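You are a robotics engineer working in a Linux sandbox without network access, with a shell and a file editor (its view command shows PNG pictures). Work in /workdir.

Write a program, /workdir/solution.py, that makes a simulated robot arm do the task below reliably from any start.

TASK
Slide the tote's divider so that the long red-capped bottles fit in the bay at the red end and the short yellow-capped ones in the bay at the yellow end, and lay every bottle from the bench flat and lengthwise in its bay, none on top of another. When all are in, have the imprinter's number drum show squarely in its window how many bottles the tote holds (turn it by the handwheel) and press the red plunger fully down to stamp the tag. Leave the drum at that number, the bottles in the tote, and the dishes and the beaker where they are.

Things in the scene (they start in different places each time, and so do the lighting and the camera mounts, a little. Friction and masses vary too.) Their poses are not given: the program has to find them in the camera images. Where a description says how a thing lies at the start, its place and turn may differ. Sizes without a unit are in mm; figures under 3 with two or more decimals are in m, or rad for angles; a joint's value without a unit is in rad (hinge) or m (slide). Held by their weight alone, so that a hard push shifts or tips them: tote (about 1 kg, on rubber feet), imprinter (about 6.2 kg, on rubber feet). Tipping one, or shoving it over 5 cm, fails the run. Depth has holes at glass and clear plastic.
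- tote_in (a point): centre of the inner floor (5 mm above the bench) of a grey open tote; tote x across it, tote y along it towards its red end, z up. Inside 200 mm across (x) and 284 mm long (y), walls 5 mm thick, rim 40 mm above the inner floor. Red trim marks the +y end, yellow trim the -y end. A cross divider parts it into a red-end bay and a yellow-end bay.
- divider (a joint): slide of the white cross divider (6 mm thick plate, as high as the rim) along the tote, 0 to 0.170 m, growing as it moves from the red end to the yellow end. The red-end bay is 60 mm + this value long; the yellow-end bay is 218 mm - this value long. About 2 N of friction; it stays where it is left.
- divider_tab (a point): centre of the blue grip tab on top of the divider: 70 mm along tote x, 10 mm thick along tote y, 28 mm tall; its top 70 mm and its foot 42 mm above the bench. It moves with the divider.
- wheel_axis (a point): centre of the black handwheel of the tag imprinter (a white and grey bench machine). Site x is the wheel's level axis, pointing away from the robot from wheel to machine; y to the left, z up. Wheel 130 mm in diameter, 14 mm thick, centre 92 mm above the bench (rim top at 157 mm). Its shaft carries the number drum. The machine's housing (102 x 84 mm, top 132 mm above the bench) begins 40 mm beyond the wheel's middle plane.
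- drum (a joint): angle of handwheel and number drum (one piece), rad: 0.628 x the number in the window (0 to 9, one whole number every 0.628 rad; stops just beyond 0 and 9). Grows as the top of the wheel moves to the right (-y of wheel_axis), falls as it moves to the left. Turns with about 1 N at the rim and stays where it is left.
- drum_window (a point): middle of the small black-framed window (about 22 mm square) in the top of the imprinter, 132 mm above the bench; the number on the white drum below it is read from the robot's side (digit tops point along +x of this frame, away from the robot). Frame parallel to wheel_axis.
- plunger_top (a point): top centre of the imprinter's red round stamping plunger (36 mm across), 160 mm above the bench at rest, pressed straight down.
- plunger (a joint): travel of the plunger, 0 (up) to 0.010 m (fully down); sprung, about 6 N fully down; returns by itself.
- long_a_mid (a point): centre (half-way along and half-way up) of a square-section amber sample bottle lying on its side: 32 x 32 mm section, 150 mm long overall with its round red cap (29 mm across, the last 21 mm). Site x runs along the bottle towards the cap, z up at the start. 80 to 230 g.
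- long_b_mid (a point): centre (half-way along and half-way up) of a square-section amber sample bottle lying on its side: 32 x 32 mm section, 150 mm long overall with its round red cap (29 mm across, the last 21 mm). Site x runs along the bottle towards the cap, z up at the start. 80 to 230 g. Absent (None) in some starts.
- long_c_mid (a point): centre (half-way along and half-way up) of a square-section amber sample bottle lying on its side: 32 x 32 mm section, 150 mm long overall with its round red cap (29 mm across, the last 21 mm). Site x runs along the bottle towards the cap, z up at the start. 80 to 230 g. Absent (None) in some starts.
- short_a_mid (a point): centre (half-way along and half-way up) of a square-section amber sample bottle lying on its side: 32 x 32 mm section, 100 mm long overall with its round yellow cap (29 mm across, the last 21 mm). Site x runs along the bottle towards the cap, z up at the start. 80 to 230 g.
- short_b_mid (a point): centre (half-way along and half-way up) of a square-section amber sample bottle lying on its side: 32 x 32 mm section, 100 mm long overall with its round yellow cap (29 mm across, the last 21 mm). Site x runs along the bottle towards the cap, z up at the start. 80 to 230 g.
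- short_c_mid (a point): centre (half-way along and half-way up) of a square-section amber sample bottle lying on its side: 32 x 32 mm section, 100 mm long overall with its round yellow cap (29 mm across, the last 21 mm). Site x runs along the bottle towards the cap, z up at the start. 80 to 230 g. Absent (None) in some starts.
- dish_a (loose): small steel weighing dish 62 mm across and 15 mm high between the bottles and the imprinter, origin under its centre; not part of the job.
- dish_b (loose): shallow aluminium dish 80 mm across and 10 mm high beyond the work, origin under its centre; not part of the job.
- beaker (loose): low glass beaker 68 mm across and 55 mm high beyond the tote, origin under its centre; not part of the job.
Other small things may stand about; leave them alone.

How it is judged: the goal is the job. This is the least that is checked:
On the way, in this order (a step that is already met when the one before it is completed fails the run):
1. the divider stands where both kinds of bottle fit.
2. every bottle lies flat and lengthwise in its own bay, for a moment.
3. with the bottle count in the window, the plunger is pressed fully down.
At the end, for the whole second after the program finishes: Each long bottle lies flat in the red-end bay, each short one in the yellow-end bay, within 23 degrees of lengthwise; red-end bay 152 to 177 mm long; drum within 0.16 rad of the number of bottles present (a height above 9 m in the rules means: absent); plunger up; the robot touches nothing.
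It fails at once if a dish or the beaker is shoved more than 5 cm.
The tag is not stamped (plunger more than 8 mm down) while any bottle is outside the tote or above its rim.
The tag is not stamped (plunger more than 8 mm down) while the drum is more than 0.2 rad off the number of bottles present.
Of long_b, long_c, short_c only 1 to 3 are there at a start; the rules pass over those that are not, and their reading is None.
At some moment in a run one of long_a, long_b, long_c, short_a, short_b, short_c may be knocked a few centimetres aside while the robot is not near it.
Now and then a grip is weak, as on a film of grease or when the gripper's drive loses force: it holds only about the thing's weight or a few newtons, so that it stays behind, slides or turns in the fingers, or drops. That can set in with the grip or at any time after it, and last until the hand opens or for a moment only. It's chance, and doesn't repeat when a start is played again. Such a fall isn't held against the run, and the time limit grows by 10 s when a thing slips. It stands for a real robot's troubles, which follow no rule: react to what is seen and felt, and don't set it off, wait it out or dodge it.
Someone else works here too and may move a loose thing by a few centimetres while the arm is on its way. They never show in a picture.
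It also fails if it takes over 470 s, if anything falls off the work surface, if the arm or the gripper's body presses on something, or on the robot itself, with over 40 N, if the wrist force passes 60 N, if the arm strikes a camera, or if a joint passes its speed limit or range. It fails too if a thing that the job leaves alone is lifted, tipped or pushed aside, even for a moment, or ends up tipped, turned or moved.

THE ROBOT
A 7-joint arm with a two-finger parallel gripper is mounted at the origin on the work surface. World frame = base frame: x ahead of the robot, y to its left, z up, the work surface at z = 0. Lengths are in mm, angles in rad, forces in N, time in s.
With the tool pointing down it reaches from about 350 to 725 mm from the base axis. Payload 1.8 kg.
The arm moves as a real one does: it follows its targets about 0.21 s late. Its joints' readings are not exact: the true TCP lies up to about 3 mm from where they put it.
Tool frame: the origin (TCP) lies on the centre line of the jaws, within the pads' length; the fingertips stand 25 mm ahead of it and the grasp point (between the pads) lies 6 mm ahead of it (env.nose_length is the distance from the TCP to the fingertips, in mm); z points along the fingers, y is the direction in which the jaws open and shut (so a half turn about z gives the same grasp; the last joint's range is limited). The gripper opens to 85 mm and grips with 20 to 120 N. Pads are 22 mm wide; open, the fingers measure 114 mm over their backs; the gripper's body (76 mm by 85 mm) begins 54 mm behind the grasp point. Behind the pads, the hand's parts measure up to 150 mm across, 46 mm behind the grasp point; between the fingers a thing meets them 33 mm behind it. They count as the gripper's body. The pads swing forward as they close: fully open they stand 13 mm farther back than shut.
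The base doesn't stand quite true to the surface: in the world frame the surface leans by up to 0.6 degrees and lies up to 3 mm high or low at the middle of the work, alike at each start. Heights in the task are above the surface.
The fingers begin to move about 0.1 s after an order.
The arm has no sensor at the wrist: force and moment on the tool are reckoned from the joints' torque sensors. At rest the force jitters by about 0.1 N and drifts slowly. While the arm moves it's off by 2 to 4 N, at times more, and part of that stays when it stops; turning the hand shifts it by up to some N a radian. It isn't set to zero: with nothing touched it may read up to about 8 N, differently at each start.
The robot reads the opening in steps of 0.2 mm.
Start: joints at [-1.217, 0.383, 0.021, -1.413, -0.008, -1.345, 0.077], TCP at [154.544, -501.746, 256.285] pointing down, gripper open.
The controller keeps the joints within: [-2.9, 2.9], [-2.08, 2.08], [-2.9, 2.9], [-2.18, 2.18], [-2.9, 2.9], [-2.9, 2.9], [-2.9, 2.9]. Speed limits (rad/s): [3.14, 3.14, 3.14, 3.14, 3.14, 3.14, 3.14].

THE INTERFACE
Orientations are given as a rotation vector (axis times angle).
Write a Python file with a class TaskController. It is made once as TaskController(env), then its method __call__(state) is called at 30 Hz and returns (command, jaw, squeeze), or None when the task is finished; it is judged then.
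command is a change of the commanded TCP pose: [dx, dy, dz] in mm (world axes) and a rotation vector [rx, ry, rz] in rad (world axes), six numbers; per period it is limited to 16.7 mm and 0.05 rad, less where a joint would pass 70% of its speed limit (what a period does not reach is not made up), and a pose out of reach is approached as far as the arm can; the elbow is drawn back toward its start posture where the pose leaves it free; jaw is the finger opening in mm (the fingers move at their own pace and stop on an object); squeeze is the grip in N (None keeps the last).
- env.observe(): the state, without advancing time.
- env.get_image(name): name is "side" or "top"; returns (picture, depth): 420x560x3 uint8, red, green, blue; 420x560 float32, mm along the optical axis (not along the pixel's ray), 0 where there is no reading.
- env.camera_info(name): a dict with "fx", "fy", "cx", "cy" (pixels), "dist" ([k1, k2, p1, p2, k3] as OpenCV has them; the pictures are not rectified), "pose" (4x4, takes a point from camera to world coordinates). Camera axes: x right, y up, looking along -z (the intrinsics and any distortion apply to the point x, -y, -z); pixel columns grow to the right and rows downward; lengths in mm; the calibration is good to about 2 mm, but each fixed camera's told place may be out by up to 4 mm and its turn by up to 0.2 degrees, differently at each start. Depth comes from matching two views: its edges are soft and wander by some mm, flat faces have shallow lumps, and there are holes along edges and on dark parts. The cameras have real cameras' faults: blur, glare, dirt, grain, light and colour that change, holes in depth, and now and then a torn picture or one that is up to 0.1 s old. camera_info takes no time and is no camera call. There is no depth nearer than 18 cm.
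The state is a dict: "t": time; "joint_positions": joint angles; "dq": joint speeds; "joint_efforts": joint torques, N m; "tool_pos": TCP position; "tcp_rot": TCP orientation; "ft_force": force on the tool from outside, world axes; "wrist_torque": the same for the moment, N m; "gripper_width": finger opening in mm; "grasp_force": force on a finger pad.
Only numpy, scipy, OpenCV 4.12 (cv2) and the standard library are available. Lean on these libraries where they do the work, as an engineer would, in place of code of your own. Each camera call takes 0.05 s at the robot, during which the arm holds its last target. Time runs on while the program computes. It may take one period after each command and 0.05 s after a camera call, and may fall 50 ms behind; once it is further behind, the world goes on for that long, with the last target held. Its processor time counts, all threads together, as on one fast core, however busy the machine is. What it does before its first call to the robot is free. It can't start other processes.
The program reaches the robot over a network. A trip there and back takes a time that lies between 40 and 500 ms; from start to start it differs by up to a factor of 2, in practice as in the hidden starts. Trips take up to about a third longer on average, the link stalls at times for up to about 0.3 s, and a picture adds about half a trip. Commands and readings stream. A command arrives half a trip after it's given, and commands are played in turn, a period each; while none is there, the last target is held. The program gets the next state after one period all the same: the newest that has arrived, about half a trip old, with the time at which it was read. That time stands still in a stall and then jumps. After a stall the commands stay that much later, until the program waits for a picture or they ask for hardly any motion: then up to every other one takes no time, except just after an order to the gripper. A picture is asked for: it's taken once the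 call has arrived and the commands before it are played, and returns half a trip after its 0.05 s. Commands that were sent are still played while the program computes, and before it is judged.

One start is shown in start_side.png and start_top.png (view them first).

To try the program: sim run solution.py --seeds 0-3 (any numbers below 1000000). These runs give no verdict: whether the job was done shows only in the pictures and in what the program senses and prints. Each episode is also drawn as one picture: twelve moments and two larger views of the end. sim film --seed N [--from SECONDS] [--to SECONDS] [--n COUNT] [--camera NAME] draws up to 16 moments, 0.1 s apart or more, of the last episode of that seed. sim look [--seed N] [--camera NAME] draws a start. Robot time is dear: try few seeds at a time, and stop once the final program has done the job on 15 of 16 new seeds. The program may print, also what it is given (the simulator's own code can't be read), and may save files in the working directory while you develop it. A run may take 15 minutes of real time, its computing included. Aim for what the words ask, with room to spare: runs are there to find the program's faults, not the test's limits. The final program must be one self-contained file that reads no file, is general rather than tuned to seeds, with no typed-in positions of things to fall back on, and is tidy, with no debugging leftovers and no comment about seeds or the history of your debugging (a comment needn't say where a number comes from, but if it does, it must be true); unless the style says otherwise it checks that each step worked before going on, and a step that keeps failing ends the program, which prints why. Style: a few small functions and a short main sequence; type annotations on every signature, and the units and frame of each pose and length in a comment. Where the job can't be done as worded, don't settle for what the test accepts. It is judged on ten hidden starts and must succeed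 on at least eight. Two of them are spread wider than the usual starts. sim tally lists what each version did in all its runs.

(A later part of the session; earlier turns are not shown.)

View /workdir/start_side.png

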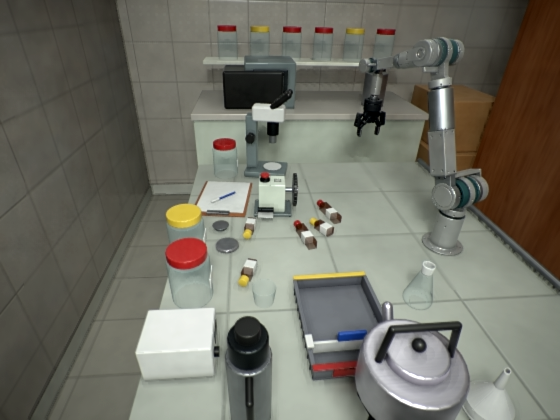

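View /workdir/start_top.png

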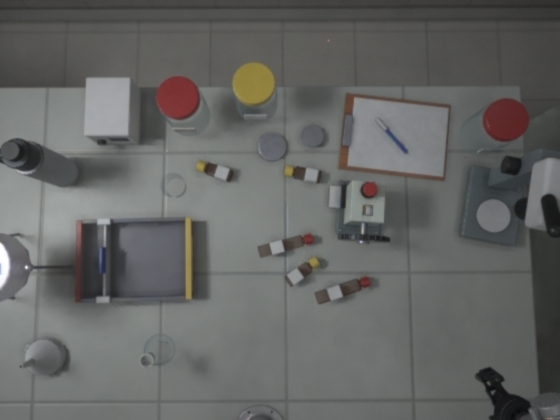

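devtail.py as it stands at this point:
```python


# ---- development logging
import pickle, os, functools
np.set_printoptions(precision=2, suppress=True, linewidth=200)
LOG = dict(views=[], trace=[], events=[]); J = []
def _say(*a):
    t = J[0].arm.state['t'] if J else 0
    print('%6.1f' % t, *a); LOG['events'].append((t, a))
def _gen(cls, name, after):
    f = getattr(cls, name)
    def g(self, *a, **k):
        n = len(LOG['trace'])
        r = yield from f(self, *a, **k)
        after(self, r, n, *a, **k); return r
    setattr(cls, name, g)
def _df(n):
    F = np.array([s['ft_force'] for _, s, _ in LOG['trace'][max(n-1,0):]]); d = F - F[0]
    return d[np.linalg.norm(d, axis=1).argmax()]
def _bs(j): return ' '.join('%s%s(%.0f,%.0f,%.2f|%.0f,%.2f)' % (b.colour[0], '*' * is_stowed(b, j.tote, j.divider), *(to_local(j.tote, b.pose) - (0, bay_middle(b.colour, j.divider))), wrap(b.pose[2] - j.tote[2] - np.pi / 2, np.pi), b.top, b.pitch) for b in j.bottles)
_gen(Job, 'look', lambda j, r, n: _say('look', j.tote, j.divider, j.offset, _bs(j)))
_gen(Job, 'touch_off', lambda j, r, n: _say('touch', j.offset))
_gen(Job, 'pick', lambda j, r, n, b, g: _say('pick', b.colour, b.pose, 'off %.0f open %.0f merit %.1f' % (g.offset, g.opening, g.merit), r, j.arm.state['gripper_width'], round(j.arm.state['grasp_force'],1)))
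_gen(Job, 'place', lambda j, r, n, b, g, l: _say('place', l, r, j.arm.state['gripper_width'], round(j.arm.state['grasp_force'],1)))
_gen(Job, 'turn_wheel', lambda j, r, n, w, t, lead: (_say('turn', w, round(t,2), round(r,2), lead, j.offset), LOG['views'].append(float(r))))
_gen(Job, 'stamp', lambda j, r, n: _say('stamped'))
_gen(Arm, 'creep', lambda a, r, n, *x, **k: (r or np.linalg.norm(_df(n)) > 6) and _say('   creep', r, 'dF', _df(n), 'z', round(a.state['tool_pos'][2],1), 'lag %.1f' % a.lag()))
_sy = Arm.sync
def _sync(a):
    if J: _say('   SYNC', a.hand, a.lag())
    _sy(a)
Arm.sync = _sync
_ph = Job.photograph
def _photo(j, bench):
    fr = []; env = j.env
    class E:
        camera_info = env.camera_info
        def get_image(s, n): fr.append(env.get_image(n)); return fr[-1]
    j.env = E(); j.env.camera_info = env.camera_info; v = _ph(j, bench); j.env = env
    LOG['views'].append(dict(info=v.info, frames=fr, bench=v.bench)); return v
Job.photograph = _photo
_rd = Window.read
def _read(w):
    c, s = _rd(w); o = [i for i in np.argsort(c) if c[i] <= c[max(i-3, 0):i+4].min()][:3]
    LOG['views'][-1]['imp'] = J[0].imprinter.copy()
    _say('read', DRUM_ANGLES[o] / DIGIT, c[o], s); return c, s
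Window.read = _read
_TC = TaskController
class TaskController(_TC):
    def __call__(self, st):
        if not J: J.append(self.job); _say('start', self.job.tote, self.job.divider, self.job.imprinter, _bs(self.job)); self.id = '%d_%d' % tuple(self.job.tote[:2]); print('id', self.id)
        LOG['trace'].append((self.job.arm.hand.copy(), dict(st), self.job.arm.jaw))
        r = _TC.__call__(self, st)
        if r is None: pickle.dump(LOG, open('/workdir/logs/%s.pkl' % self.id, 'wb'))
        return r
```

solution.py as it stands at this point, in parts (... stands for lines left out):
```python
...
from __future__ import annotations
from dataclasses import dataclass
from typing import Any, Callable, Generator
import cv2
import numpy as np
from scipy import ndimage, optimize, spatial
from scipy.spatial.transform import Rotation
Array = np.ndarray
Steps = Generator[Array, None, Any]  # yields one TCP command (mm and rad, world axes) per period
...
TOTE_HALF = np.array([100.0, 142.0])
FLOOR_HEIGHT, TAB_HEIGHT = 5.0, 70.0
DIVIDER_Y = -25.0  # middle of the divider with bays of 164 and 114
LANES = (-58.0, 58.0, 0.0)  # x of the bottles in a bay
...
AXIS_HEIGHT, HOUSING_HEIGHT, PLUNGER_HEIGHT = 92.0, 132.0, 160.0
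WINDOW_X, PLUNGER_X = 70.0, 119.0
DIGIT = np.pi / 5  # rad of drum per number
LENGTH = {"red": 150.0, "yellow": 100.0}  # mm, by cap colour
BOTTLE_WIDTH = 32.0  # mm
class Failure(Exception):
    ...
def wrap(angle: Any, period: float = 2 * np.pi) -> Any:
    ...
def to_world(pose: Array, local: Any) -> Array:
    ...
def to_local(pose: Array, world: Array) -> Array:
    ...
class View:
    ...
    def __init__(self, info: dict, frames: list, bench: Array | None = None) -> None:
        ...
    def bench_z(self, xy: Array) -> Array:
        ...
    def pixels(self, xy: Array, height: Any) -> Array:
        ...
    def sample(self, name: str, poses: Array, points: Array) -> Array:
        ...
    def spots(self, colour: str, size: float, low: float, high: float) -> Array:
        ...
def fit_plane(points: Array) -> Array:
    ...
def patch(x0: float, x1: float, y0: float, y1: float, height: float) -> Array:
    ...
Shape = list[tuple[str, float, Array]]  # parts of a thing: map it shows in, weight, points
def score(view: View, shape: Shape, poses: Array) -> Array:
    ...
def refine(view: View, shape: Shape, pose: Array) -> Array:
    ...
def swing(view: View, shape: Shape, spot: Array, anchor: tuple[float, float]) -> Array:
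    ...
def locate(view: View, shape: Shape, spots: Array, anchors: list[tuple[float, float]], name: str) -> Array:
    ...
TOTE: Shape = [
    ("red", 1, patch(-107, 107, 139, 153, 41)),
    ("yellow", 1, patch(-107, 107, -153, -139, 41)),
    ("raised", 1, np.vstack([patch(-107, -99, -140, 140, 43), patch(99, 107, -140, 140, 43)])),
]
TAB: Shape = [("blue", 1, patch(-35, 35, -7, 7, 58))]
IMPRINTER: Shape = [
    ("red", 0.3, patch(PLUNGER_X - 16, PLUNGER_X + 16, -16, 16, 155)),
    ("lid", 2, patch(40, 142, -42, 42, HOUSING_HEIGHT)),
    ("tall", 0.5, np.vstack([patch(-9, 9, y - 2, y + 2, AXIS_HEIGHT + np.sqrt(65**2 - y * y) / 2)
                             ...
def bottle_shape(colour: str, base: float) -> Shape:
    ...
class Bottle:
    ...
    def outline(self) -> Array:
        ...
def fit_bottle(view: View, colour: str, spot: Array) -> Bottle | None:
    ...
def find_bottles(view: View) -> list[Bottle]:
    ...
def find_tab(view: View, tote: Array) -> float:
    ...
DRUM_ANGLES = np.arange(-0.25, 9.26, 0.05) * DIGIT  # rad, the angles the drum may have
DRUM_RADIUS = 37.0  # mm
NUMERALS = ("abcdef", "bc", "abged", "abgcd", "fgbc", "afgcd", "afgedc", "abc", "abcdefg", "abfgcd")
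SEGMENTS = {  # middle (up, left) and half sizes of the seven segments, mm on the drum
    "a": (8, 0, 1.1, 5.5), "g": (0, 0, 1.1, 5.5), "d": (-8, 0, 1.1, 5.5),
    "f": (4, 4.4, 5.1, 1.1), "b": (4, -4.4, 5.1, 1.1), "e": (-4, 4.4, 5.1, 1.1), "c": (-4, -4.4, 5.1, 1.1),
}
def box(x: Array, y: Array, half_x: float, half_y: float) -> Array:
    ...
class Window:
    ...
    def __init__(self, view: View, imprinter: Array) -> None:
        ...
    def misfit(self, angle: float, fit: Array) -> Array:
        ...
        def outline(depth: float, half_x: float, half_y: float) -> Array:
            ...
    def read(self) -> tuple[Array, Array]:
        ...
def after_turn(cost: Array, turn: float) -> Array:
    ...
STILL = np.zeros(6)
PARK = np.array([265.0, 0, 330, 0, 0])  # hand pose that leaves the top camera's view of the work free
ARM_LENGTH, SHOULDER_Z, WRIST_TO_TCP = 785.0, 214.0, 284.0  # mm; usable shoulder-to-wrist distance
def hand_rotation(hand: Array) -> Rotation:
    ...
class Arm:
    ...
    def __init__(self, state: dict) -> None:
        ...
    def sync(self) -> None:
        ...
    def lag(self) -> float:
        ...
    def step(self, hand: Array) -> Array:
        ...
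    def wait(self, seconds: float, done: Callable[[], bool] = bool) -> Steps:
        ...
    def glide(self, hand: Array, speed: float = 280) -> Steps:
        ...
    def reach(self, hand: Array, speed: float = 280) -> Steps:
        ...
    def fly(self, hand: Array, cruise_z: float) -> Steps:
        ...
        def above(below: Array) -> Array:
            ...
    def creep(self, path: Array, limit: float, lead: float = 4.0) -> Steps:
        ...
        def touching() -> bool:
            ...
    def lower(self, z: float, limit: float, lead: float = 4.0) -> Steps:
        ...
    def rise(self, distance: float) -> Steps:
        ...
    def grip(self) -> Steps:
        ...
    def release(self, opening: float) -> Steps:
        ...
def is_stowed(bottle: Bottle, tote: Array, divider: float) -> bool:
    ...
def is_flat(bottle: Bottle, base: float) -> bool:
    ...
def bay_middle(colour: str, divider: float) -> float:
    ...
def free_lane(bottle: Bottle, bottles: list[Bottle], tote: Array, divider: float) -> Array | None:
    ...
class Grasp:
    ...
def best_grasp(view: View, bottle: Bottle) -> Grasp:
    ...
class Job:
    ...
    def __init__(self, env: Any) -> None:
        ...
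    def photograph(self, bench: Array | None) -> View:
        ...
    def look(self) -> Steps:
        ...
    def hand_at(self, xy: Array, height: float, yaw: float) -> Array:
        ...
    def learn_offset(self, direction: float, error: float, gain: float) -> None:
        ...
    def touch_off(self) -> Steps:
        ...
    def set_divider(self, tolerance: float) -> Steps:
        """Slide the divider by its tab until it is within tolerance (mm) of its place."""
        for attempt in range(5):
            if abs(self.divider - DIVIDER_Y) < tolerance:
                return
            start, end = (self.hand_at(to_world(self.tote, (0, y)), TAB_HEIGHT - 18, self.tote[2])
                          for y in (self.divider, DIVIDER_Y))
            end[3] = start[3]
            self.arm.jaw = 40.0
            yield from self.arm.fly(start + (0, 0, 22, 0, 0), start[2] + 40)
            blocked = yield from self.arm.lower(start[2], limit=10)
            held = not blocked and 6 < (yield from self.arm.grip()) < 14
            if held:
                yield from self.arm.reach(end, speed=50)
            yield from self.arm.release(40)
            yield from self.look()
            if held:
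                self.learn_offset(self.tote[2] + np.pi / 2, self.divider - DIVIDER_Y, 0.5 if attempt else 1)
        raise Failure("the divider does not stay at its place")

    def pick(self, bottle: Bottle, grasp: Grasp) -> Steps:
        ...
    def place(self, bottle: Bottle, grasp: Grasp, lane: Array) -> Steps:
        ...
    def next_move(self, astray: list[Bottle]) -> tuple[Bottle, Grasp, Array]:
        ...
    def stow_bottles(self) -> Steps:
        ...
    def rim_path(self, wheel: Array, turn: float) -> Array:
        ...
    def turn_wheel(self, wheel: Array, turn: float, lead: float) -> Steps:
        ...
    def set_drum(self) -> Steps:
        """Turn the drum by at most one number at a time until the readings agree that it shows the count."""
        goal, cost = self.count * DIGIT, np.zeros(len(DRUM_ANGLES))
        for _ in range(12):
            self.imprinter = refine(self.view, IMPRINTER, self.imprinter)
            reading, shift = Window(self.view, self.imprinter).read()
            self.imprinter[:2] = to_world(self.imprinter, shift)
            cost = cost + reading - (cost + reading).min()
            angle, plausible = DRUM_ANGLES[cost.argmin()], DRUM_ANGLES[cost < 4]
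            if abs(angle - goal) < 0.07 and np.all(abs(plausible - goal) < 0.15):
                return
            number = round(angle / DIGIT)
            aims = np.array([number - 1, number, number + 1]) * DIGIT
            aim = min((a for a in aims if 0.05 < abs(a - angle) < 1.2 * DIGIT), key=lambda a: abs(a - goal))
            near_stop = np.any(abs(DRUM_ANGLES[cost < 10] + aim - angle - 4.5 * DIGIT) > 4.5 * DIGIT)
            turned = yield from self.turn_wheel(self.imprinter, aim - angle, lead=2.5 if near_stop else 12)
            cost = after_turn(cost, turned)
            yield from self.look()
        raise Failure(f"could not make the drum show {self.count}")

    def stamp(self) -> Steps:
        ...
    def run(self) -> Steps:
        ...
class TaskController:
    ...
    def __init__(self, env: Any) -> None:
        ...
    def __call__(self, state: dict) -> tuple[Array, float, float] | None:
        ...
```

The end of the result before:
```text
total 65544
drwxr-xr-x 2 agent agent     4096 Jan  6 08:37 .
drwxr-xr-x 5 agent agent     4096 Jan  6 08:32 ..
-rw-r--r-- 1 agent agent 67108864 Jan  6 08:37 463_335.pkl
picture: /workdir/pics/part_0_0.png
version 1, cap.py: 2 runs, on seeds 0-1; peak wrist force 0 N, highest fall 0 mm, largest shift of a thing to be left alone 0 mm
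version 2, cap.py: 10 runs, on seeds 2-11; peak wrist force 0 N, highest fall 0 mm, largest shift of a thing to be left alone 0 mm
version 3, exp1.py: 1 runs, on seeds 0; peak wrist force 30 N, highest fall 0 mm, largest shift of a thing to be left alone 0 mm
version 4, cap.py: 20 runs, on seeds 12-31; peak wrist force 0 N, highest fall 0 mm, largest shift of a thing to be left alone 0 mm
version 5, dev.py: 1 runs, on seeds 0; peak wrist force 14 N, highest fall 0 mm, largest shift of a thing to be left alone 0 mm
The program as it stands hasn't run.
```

```bash
cd /workdir; rm logs/*; python3 - <<'E'
s=open('devtail.py').read()
s=s.replace("LOG['views'].append(dict(info=v.info, frames=fr, bench=v.bench)); return v","""fn = '/workdir/logs/v%d_%d.pkl' % (RUN, len(LOG['views'])); pickle.dump([(a, (d*8).astype(np.uint16)) for a, d in fr], open(fn, 'wb'))
    LOG['views'].append(dict(info=v.info, frames=fn, bench=v.bench)); return v""").replace("J = []","J = []; RUN = int.from_bytes(os.urandom(4), 'big')")
open('devtail.py','w').write(s)
s=open('solution.py').read()
s=s.replace('''                yield from self.arm.reach(end, speed=50)
''','''                yield from self.arm.glide(end, speed=50)
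                yield from self.arm.wait(3.0)
''').replace("lead=2.5 if near_stop else 12","lead=12")
open('solution.py','w').write(s)
E
cat solution.py devtail.py > dev.py; time sim run dev.py --seeds 1-3 > o1.txt; cut -c1-230 o1.txt; df -h . | tail -1
```

```text
seed 1: ran (268.95 s, 6.35 s of it while the program computed)
  peaks (forces smoothed over 0.04 s; joint_speed as a share of its limit): {'wrist_N': 23.73, 'joint_speed': 0.68}; upsets: ['short_a knocked at 38.7 s']
  printed:
       1.8 start [393.94 232.39   0.15] 34.0 [ 394.54 -458.33    0.27] r(202,-472,-0.25|35,-0.05) y(53,-279,-1.45|32,0.02) y(197,-89,-0.44|32,-0.03) y(52,-365,-1.35|32,-0.04) r(-103,-552,-0.87|30,0.03) r(171,-343,1.37|31,0.04)
    id 393_232
       8.9    SYNC [402.33 177.53  46.     0.15   0.  ] 4.6744758465369864
      13.5    creep True dF [-1.8  -1.37  8.37] z 30.7 lag 3.0
      13.5 touch [ 0.    0.   -3.27]
      29.6 look [393.82 232.4    0.15] -13.0 [ 0.    0.   -3.27] r(202,-449,-0.26|34,-0.02) y(53,-256,-1.44|32,0.02) y(196,-66,-0.44|31,0.03) y(52,-341,-1.35|32,-0.00) r(171,-320,1.37|30,0.03) r(-104,-528,-0.87|30,-0.01)
      44.9 look [393.79 232.44   0.15] -35.25 [  1.83 -11.86  -3.27] r(201,-438,-0.26|35,-0.03) y(51,-330,-1.35|32,-0.03) y(53,-245,-1.43|31,0.04) y(160,4,-0.21|30,0.05) r(171,-309,1.37|31,0.04) r(-104,-517,-0.87|30,0.04)
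      60.1 look [393.68 232.35   0.15] -28.0 [ 1.04 -6.8  -3.27] r(202,-441,-0.25|35,-0.04) y(53,-248,-1.44|33,0.00) y(52,-334,-1.35|33,-0.06) r(-103,-521,-0.87|31,0.03) r(171,-312,1.37|30,0.04) y(160,1,-0.21|29,0.05)
      75.1 look [393.44 232.36   0.15] -27.25 [ 0.82 -5.31 -3.27] r(202,-442,-0.26|35,-0.05) y(53,-249,-1.44|33,0.02) y(52,-334,-1.35|31,-0.01) r(-104,-521,-0.87|31,0.02) y(160,0,-0.21|30,0.03) r(171,-313,1.36|30,0.03)
      84.8 pick red [ 651.2  -115.3    -1.67] off -8 open 60 merit 8.0 True 31.563000000000002 24.5
      95.3 place [58.   58.88] True 31.563000000000002 24.0
     101.1 look [393.68 232.36   0.15] -27.25 [ 0.65 -4.2  -3.27] r*(57,-5,0.01|37,-0.02) y(52,-249,-1.44|33,-0.01) y(51,-334,-1.35|32,-0.02) r(-105,-521,-0.87|31,0.02) y(160,-0,-0.21|31,0.02) r(171,-313,1.37|31,0.02)
     105.8    SYNC [ 368.3  -238.35   64.08    0.85    0.  ] 1.528061262548165
     111.9 pick red [ 361.45 -240.32   -2.29] off -8 open 60 merit 8.0 True 31.563000000000002 23.1
     119.8 place [ 0.   58.88] True 31.563000000000002 22.4
     125.8 look [393.63 232.27   0.16] -28.25 [ 1.59 -4.05 -3.27] r*(57,-5,-0.00|37,0.02) r*(0,1,-0.00|35,0.02) y(52,-249,-1.44|33,-0.00) y(50,-334,-1.35|33,-0.05) r(170,-313,1.37|30,0.04) y(160,0,-0.22|30,0.02)
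     137.0 pick yellow [565.2  172.06   1.51] off -3 open 44 merit -0.4 True 31.563000000000002 23.1
     143.9 place [ 58.   -86.62] True 31.563000000000002 22.6
     149.8 look [393.65 232.39   0.16] -28.25 [ 1.51 -4.07 -3.27] r*(57,-5,0.00|37,-0.01) y*(59,0,0.01|35,0.03) r*(0,1,0.01|34,0.04) y(51,-333,-1.35|34,-0.05) y(52,-248,-1.45|32,0.02) r(171,-313,1.37|30,0.05)
     158.6 pick yellow [ 508.85 -174.82   -2.77] off -8 open 60 merit 8.0 True 31.563000000000002 23.1
     166.8 place [  0.   -86.62] True 31.563000000000002 22.7
     172.9 look [393.64 232.56   0.15] -28.25 [ 1.24 -4.11 -3.27] r*(57,-5,0.00|37,-0.01) y*(59,-0,0.02|36,0.03) y*(-0,-1,-0.01|39,-0.03) r*(0,1,0.00|34,0.05) y(53,-248,-1.43|32,0.01) r(171,-312,1.37|30,0.04)
     181.9 pick red [601.46   7.45  -0.05] off -8 open 60 merit 8.0 True 31.563000000000002 23.2
     190.4 place [-58.    58.38] True 31.563000000000002 22.7
     196.4 look [393.7  232.54   0.15] -28.25 [ 1.29 -4.1  -3.27] r*(57,-5,0.00|38,-0.03) r*(-57,-3,0.01|37,-0.00) y*(59,-0,0.01|36,0.02) y*(0,-1,0.01|40,-0.01) r*(-0,0,0.01|36,0.03) y(53,-248,-1.45|32,-0.01)
     205.6 pick yellow [497.1  -90.63  -2.86] off -8 open 60 merit 8.0 True 31.563000000000002 22.5
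     213.8 place [-58.   -86.62] True 31.563000000000002 21.9
     219.5 look [393.65 232.6    0.15] -28.25 [ 1.13 -4.13 -3.27] y*(-57,-2,0.00|38,0.06) r*(57,-5,0.01|37,-0.00) y*(59,-0,0.02|36,0.01) r*(-58,-2,0.01|36,0.01) y*(0,-1,0.01|39,-0.02) r*(-0,0,0.01|35,0.03)
     219.5 read [7.8  8.8  2.75] [0.   1.4  2.31] [-1.73 -1.48]
     230.6    creep True dF [ 9.44 -7.37 -9.35] z 158.4 lag 3.0
     231.8 turn [ 394.47 -461.53    0.29] -0.5 -0.5 12 [ 0.97 -4.15 -3.27]
     235.7 look [393.79 232.72   0.15] -28.5 [ 0.97 -4.15 -3.27] y*(-58,-2,-0.01|37,0.02) r*(57,-5,0.01|37,-0.02) y*(59,-0,0.02|37,-0.02) y*(-0,-1,-0.00|39,-0.01) r*(-57,-3,0.01|37,0.01) r*(-0,0,0.01|36,0.03)
     235.7 read [7.   1.   6.35] [0.   6.09 7.53] [-1.08 -1.57]
     246.6    creep True dF [  7.16  -7.11 -11.45] z 158.4 lag 10.0
     247.8 turn [ 394.48 -461.83    0.29] -0.63 -0.63 12 [ 0.97 -4.15 -3.27]
     251.9 look [393.44 232.64   0.15] -28.5 [ 0.97 -4.15 -3.27] y*(-57,-2,-0.01|38,0.03) r*(57,-5,0.01|37,-0.01) y*(0,-1,-0.01|39,-0.01) r*(-57,-3,0.01|36,0.00) y*(59,0,0.02|35,0.04) r*(0,1,0.01|35,0.02)
     251.9 read [5.95 7.6  2.4 ] [0.   3.59 4.07] [-1.   -2.78]
     261.9    creep True dF [-2.9   2.13  9.75] z 180.1 lag 3.3
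     267.2 look [393.93 232.77   0.15] -28.5 [ 0.97 -4.15 -3.27] y*(-57,-2,-0.00|37,0.03) r*(56,-5,0.00|37,-0.02) y*(59,-0,0.02|38,-0.04) r*(-58,-3,0.01|36,0.02) y*(-0,-1,0.01|38,0.02) r*(-1,0,0.01|35,0.03)
     267.2 stamped
    Done: 6 bottles stowed, tag stamped.
seed 2: ran (108.47 s, 2.25 s of it while the program computed)
  peaks (forces smoothed over 0.04 s; joint_speed as a share of its limit): {'wrist_N': 13.88, 'joint_speed': 0.29}; upsets: ['short_c knocked at 51.5 s']
  printed:
       2.2 start [634.47 136.09  -0.16] 56.5 [ 352.31 -372.47   -0.7 ] y(62,-204,-0.66|32,0.02) r(-19,-520,0.30|32,0.03) r(-156,-142,0.09|31,0.02) y(-176,-287,-0.32|30,0.07) y(-95,-183,1.47|30,0.04)
    id 634_136
       9.7    SYNC [627.25  92.43  47.89  -0.16   0.  ] 4.697331332901533
      16.2    creep True dF [-2.82  1.46  8.29] z 30.4 lag 3.2
      16.2 touch [ 0.    0.   -5.53]
      35.7 look [634.13 136.07  -0.16] -17.0 [ 0.    0.   -5.53] y(61,-167,-0.66|32,0.00) y(-176,-249,-0.33|32,0.06) r(-156,-105,0.09|31,0.05) r(-19,-483,0.30|30,0.06) y(-95,-145,1.46|31,0.07)
      53.4 look [634.06 136.14  -0.16] -33.75 [-1.29 -7.9  -5.53] y(-175,-242,-0.30|31,0.06) r(-19,-475,0.30|31,0.05) r(-156,-97,0.09|31,0.04) y(-95,-137,1.48|32,0.04)
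      71.0 look [634.21 136.02  -0.16] -28.25 [-0.58 -3.58 -5.53] r(-20,-478,0.29|32,0.03) r(-156,-99,0.09|31,0.05) y(-176,-244,-0.32|30,0.06) y(29,-133,-0.85|31,0.06) y(-95,-140,1.47|31,0.06)
      88.9 look [633.85 136.15  -0.16] -29.0 [-0.31 -1.98 -5.53] r(-18,-477,0.30|31,0.04) r(-155,-99,0.09|31,0.05) y(-175,-244,-0.32|30,0.10) y(30,-133,-0.85|31,0.01) y(-94,-139,1.46|31,0.06)
     106.6 look [634.18 136.05  -0.16] -29.0 [ 0.01 -0.   -5.53] r(-19,-477,0.29|30,0.04) r(-156,-99,0.09|31,0.04) y(-176,-244,-0.33|30,0.08) y(30,-133,-0.84|30,0.04) y(-95,-139,1.48|32,0.04)
    Stopped: the divider does not stay at its place.
seed 3: ran (264.51 s, 4.72 s of it while the program computed)
  peaks (forces smoothed over 0.04 s; joint_speed as a share of its limit): {'wrist_N': 20.81, 'joint_speed': 0.37}; upsets: ['short_b knocked at 32.2 s', 'long_a was moved 25 mm at 34.0 s']
  printed:
       2.2 start [415.82 269.75   0.04] 46.0 [ 339.48 -410.06    0.32] r(185,-485,1.53|32,-0.03) r(154,-608,0.05|29,0.04) y(-0,-357,1.46|29,0.07) y(67,-156,1.30|29,0.07)
    id 415_269
       9.3    SYNC [417.69 220.28  43.91   0.04   0.  ] 4.684677421766507
      14.4    creep True dF [-2.61 -0.15  8.68] z 30.2 lag 3.5
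      14.4 touch [ 0.    0.   -1.68]
      32.3 look [416.12 269.81   0.04] -27.25 [ 0.    0.   -1.68] r(185,-448,1.54|32,-0.05) r(153,-571,0.05|30,0.05) y(66,-119,1.30|31,0.04) y(-1,-320,1.46|29,0.09)
      42.4 pick red [ 589.2  -236.13   -1.48] off -8 open 60 merit 8.0 True 31.563000000000002 24.0
      54.8    creep False dF [-1.14 -0.84  9.64] z 41.0 lag 1.0
      54.8 place [ 0.   58.88] True 31.563000000000002 24.8
      61.0 look [416.06 269.85   0.04] -27.25 [-0.09  2.25 -1.68] r*(1,-4,-0.00|38,0.01) y(57,-84,-1.37|29,0.03) r(173,-427,1.52|30,0.01) y(-1,-320,1.44|29,0.10)
      71.0 pick yellow [ 430.84 -136.44   -0.09] off -8 open 60 merit 8.0 True 31.563000000000002 22.9
      80.6 place [ 58.   -86.12] True 31.563000000000002 22.4
      87.0 look [416.14 269.93   0.04] -27.25 [-0.82  2.22 -1.68] y*(58,-1,-0.03|38,-0.02) r*(1,-4,-0.01|37,0.01) y(57,-84,-1.38|31,0.05) r(172,-427,1.52|31,-0.02)
      97.0 pick red [603.2  -91.05  -0.01] off -8 open 60 merit 8.0 True 31.563000000000002 22.7
     106.3    creep False dF [ 0.5  -0.8   6.49] z 40.4 lag 0.8
     106.3 place [58.   58.88] True 31.563000000000002 23.1
     112.6 look [416.1  269.89   0.04] -27.25 [-1.05  2.21 -1.68] y*(59,-1,-0.02|39,-0.02) r*(1,-4,-0.01|37,0.01) r*(59,-1,0.00|36,0.03) y(57,-84,-1.37|31,0.01)
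     120.7    creep True dF [-4.41  1.76  9.73] z 57.4 lag 4.1
     120.7 pick yellow [479.98 101.79  -2.9 ] off -18 open 60 merit -12.0 False 59.913000000000004 4.6
     126.4 look [416.29 269.84   0.04] -27.25 [-1.25  2.2  -1.68] r*(58,-1,0.00|37,0.01) y*(59,3,-0.01|39,-0.04) r*(1,-4,-0.00|38,0.02) y(57,-84,-1.38|30,0.02)
     135.1    creep True dF [-0.81  1.83 10.32] z 50.9 lag 4.0
     135.1 pick yellow [480.1  102.16  -2.91] off -8 open 60 merit -10.9 False 59.913000000000004 3.9
     140.9 look [416.25 269.87   0.04] -27.25 [-1.25  2.2  -1.68] r*(58,-1,0.01|38,-0.01) y*(59,3,0.00|40,-0.03) r*(1,-4,0.00|37,0.01) y(58,-84,-1.36|30,0.07)
     149.7    creep True dF [-3.43  2.3   9.47] z 50.9 lag 4.1
     149.7 pick yellow [480.29 102.19   3.39] off -8 open 60 merit -10.4 False 60.102000000000004 4.8
     155.2 look [416.13 269.84   0.04] -27.25 [-1.25  2.2  -1.68] y*(56,3,-0.02|39,0.00) r*(58,-0,0.00|37,0.01) r*(1,-4,-0.01|37,0.03) y(58,-84,-1.37|29,0.06)
     163.1    creep True dF [-2.35 -0.68  9.88] z 56.0 lag 4.0
     163.1 pick yellow [480.04 101.87  -2.9 ] off -8 open 60 merit -10.6 False 59.913000000000004 4.6
     169.0 look [415.67 269.66   0.03] -27.0 [-1.25  2.2  -1.68] r*(1,-4,0.00|37,0.01) r*(59,-0,0.01|37,0.01) y*(56,3,-0.06|38,-0.00) y(58,-84,-1.37|30,0.04)
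     176.7    creep True dF [-1.39 -0.12 10.1 ] z 56.3 lag 4.3
     176.7 pick yellow [480.04 102.03  -2.91] off -8 open 60 merit -10.7 False 60.102000000000004 5.4
     182.2 look [415.87 269.86   0.04] -27.25 [-1.25  2.2  -1.68] y*(54,3,-0.03|37,0.02) r*(1,-4,-0.00|38,0.02) r*(59,-0,0.00|35,0.02) y(58,-84,-1.35|29,0.04)
     190.1    creep True dF [-1.82  1.05 11.24] z 56.3 lag 4.1
     190.1 pick yellow [480.23 102.34  -2.88] off -8 open 60 merit -10.5 False 60.102000000000004 6.0
     195.7 look [415.87 269.86   0.04] -27.25 [-1.25  2.2  -1.68] r*(59,-1,0.00|36,0.01) r*(1,-4,-0.00|37,0.01) y*(54,3,-0.04|38,-0.03) y(57,-84,-1.37|30,0.02)
     203.6    creep True dF [-1.58 -1.66 10.57] z 55.9 lag 4.3
     203.6 pick yellow [479.99 102.09  -2.9 ] off -8 open 60 merit -10.5 False 59.913000000000004 4.6
     209.2 look [416.13 269.86   0.04] -27.25 [-1.25  2.2  -1.68] r*(59,-1,0.00|38,-0.01) y*(51,3,-0.02|38,-0.02) r*(1,-4,-0.00|36,0.03) y(57,-84,-1.36|29,0.03)
     217.2    creep True dF [-0.38  2.4  10.18] z 56.2 lag 4.0
     217.2 pick yellow [480.14 101.97  -2.89] off -8 open 60 merit -10.4 False 60.102000000000004 5.4
     222.7 look [416.16 269.8    0.04] -27.25 [-1.25  2.2  -1.68] r*(58,-0,0.00|36,0.01) r*(1,-4,0.00|37,0.02) y*(51,3,-0.02|37,-0.01) y(57,-84,-1.38|30,0.05)
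     230.7    creep True dF [ 0.3  -0.78 10.03] z 55.5 lag 4.5
     230.7 pick yellow [480.16 102.3   -2.92] off -8 open 60 merit -10.9 False 59.913000000000004 5.4
     236.2 look [415.99 269.82   0.04] -24.5 [-1.25  2.2  -1.68] y*(52,2,0.07|38,-0.02) r*(59,-2,0.00|37,0.01) r*(1,-5,0.00|37,0.02) y(57,-85,-1.38|31,0.03)
     244.9    creep True dF [-2.74  3.33  9.57] z 50.9 lag 4.0
     244.9 pick yellow [480.01 102.08  -2.91] off -8 open 60 merit -10.6 False 60.102000000000004 4.1
     250.5 look [416.04 269.83   0.04] -24.5 [-1.25  2.2  -1.68] r*(59,-2,0.00|37,-0.00) y*(52,2,0.02|38,-0.01) r*(1,-6,-0.01|38,0.01) y(57,-86,-1.39|31,0.03)
     257.2    creep True dF [-2.78 -0.36  9.88] z 63.4 lag 4.1
     257.2 pick yellow [480.18 101.61  -2.92] off -8 open 60 merit -10.8 False 60.102000000000004 6.0
     262.7 look [415.95 269.9    0.04] -24.5 [-1.25  2.2  -1.68] r*(59,-2,0.00|36,0.02) y*(52,2,0.06|39,-0.00) r*(1,-6,-0.00|37,0.03) y(58,-86,-1.38|31,0.02)
    Stopped: could not get all 4 bottles into their bays.
seed 1 drawn, picture: /workdir/pics/film_37_1.png
seed 2 drawn, picture: /workdir/pics/film_37_2.png
seed 3 drawn, picture: /workdir/pics/film_37_3.png
3 run
/dev/vda        252G  2.9G   79G   4% /

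real	4m29.397s
user	0m0.028s
sys	0m0.000s
```

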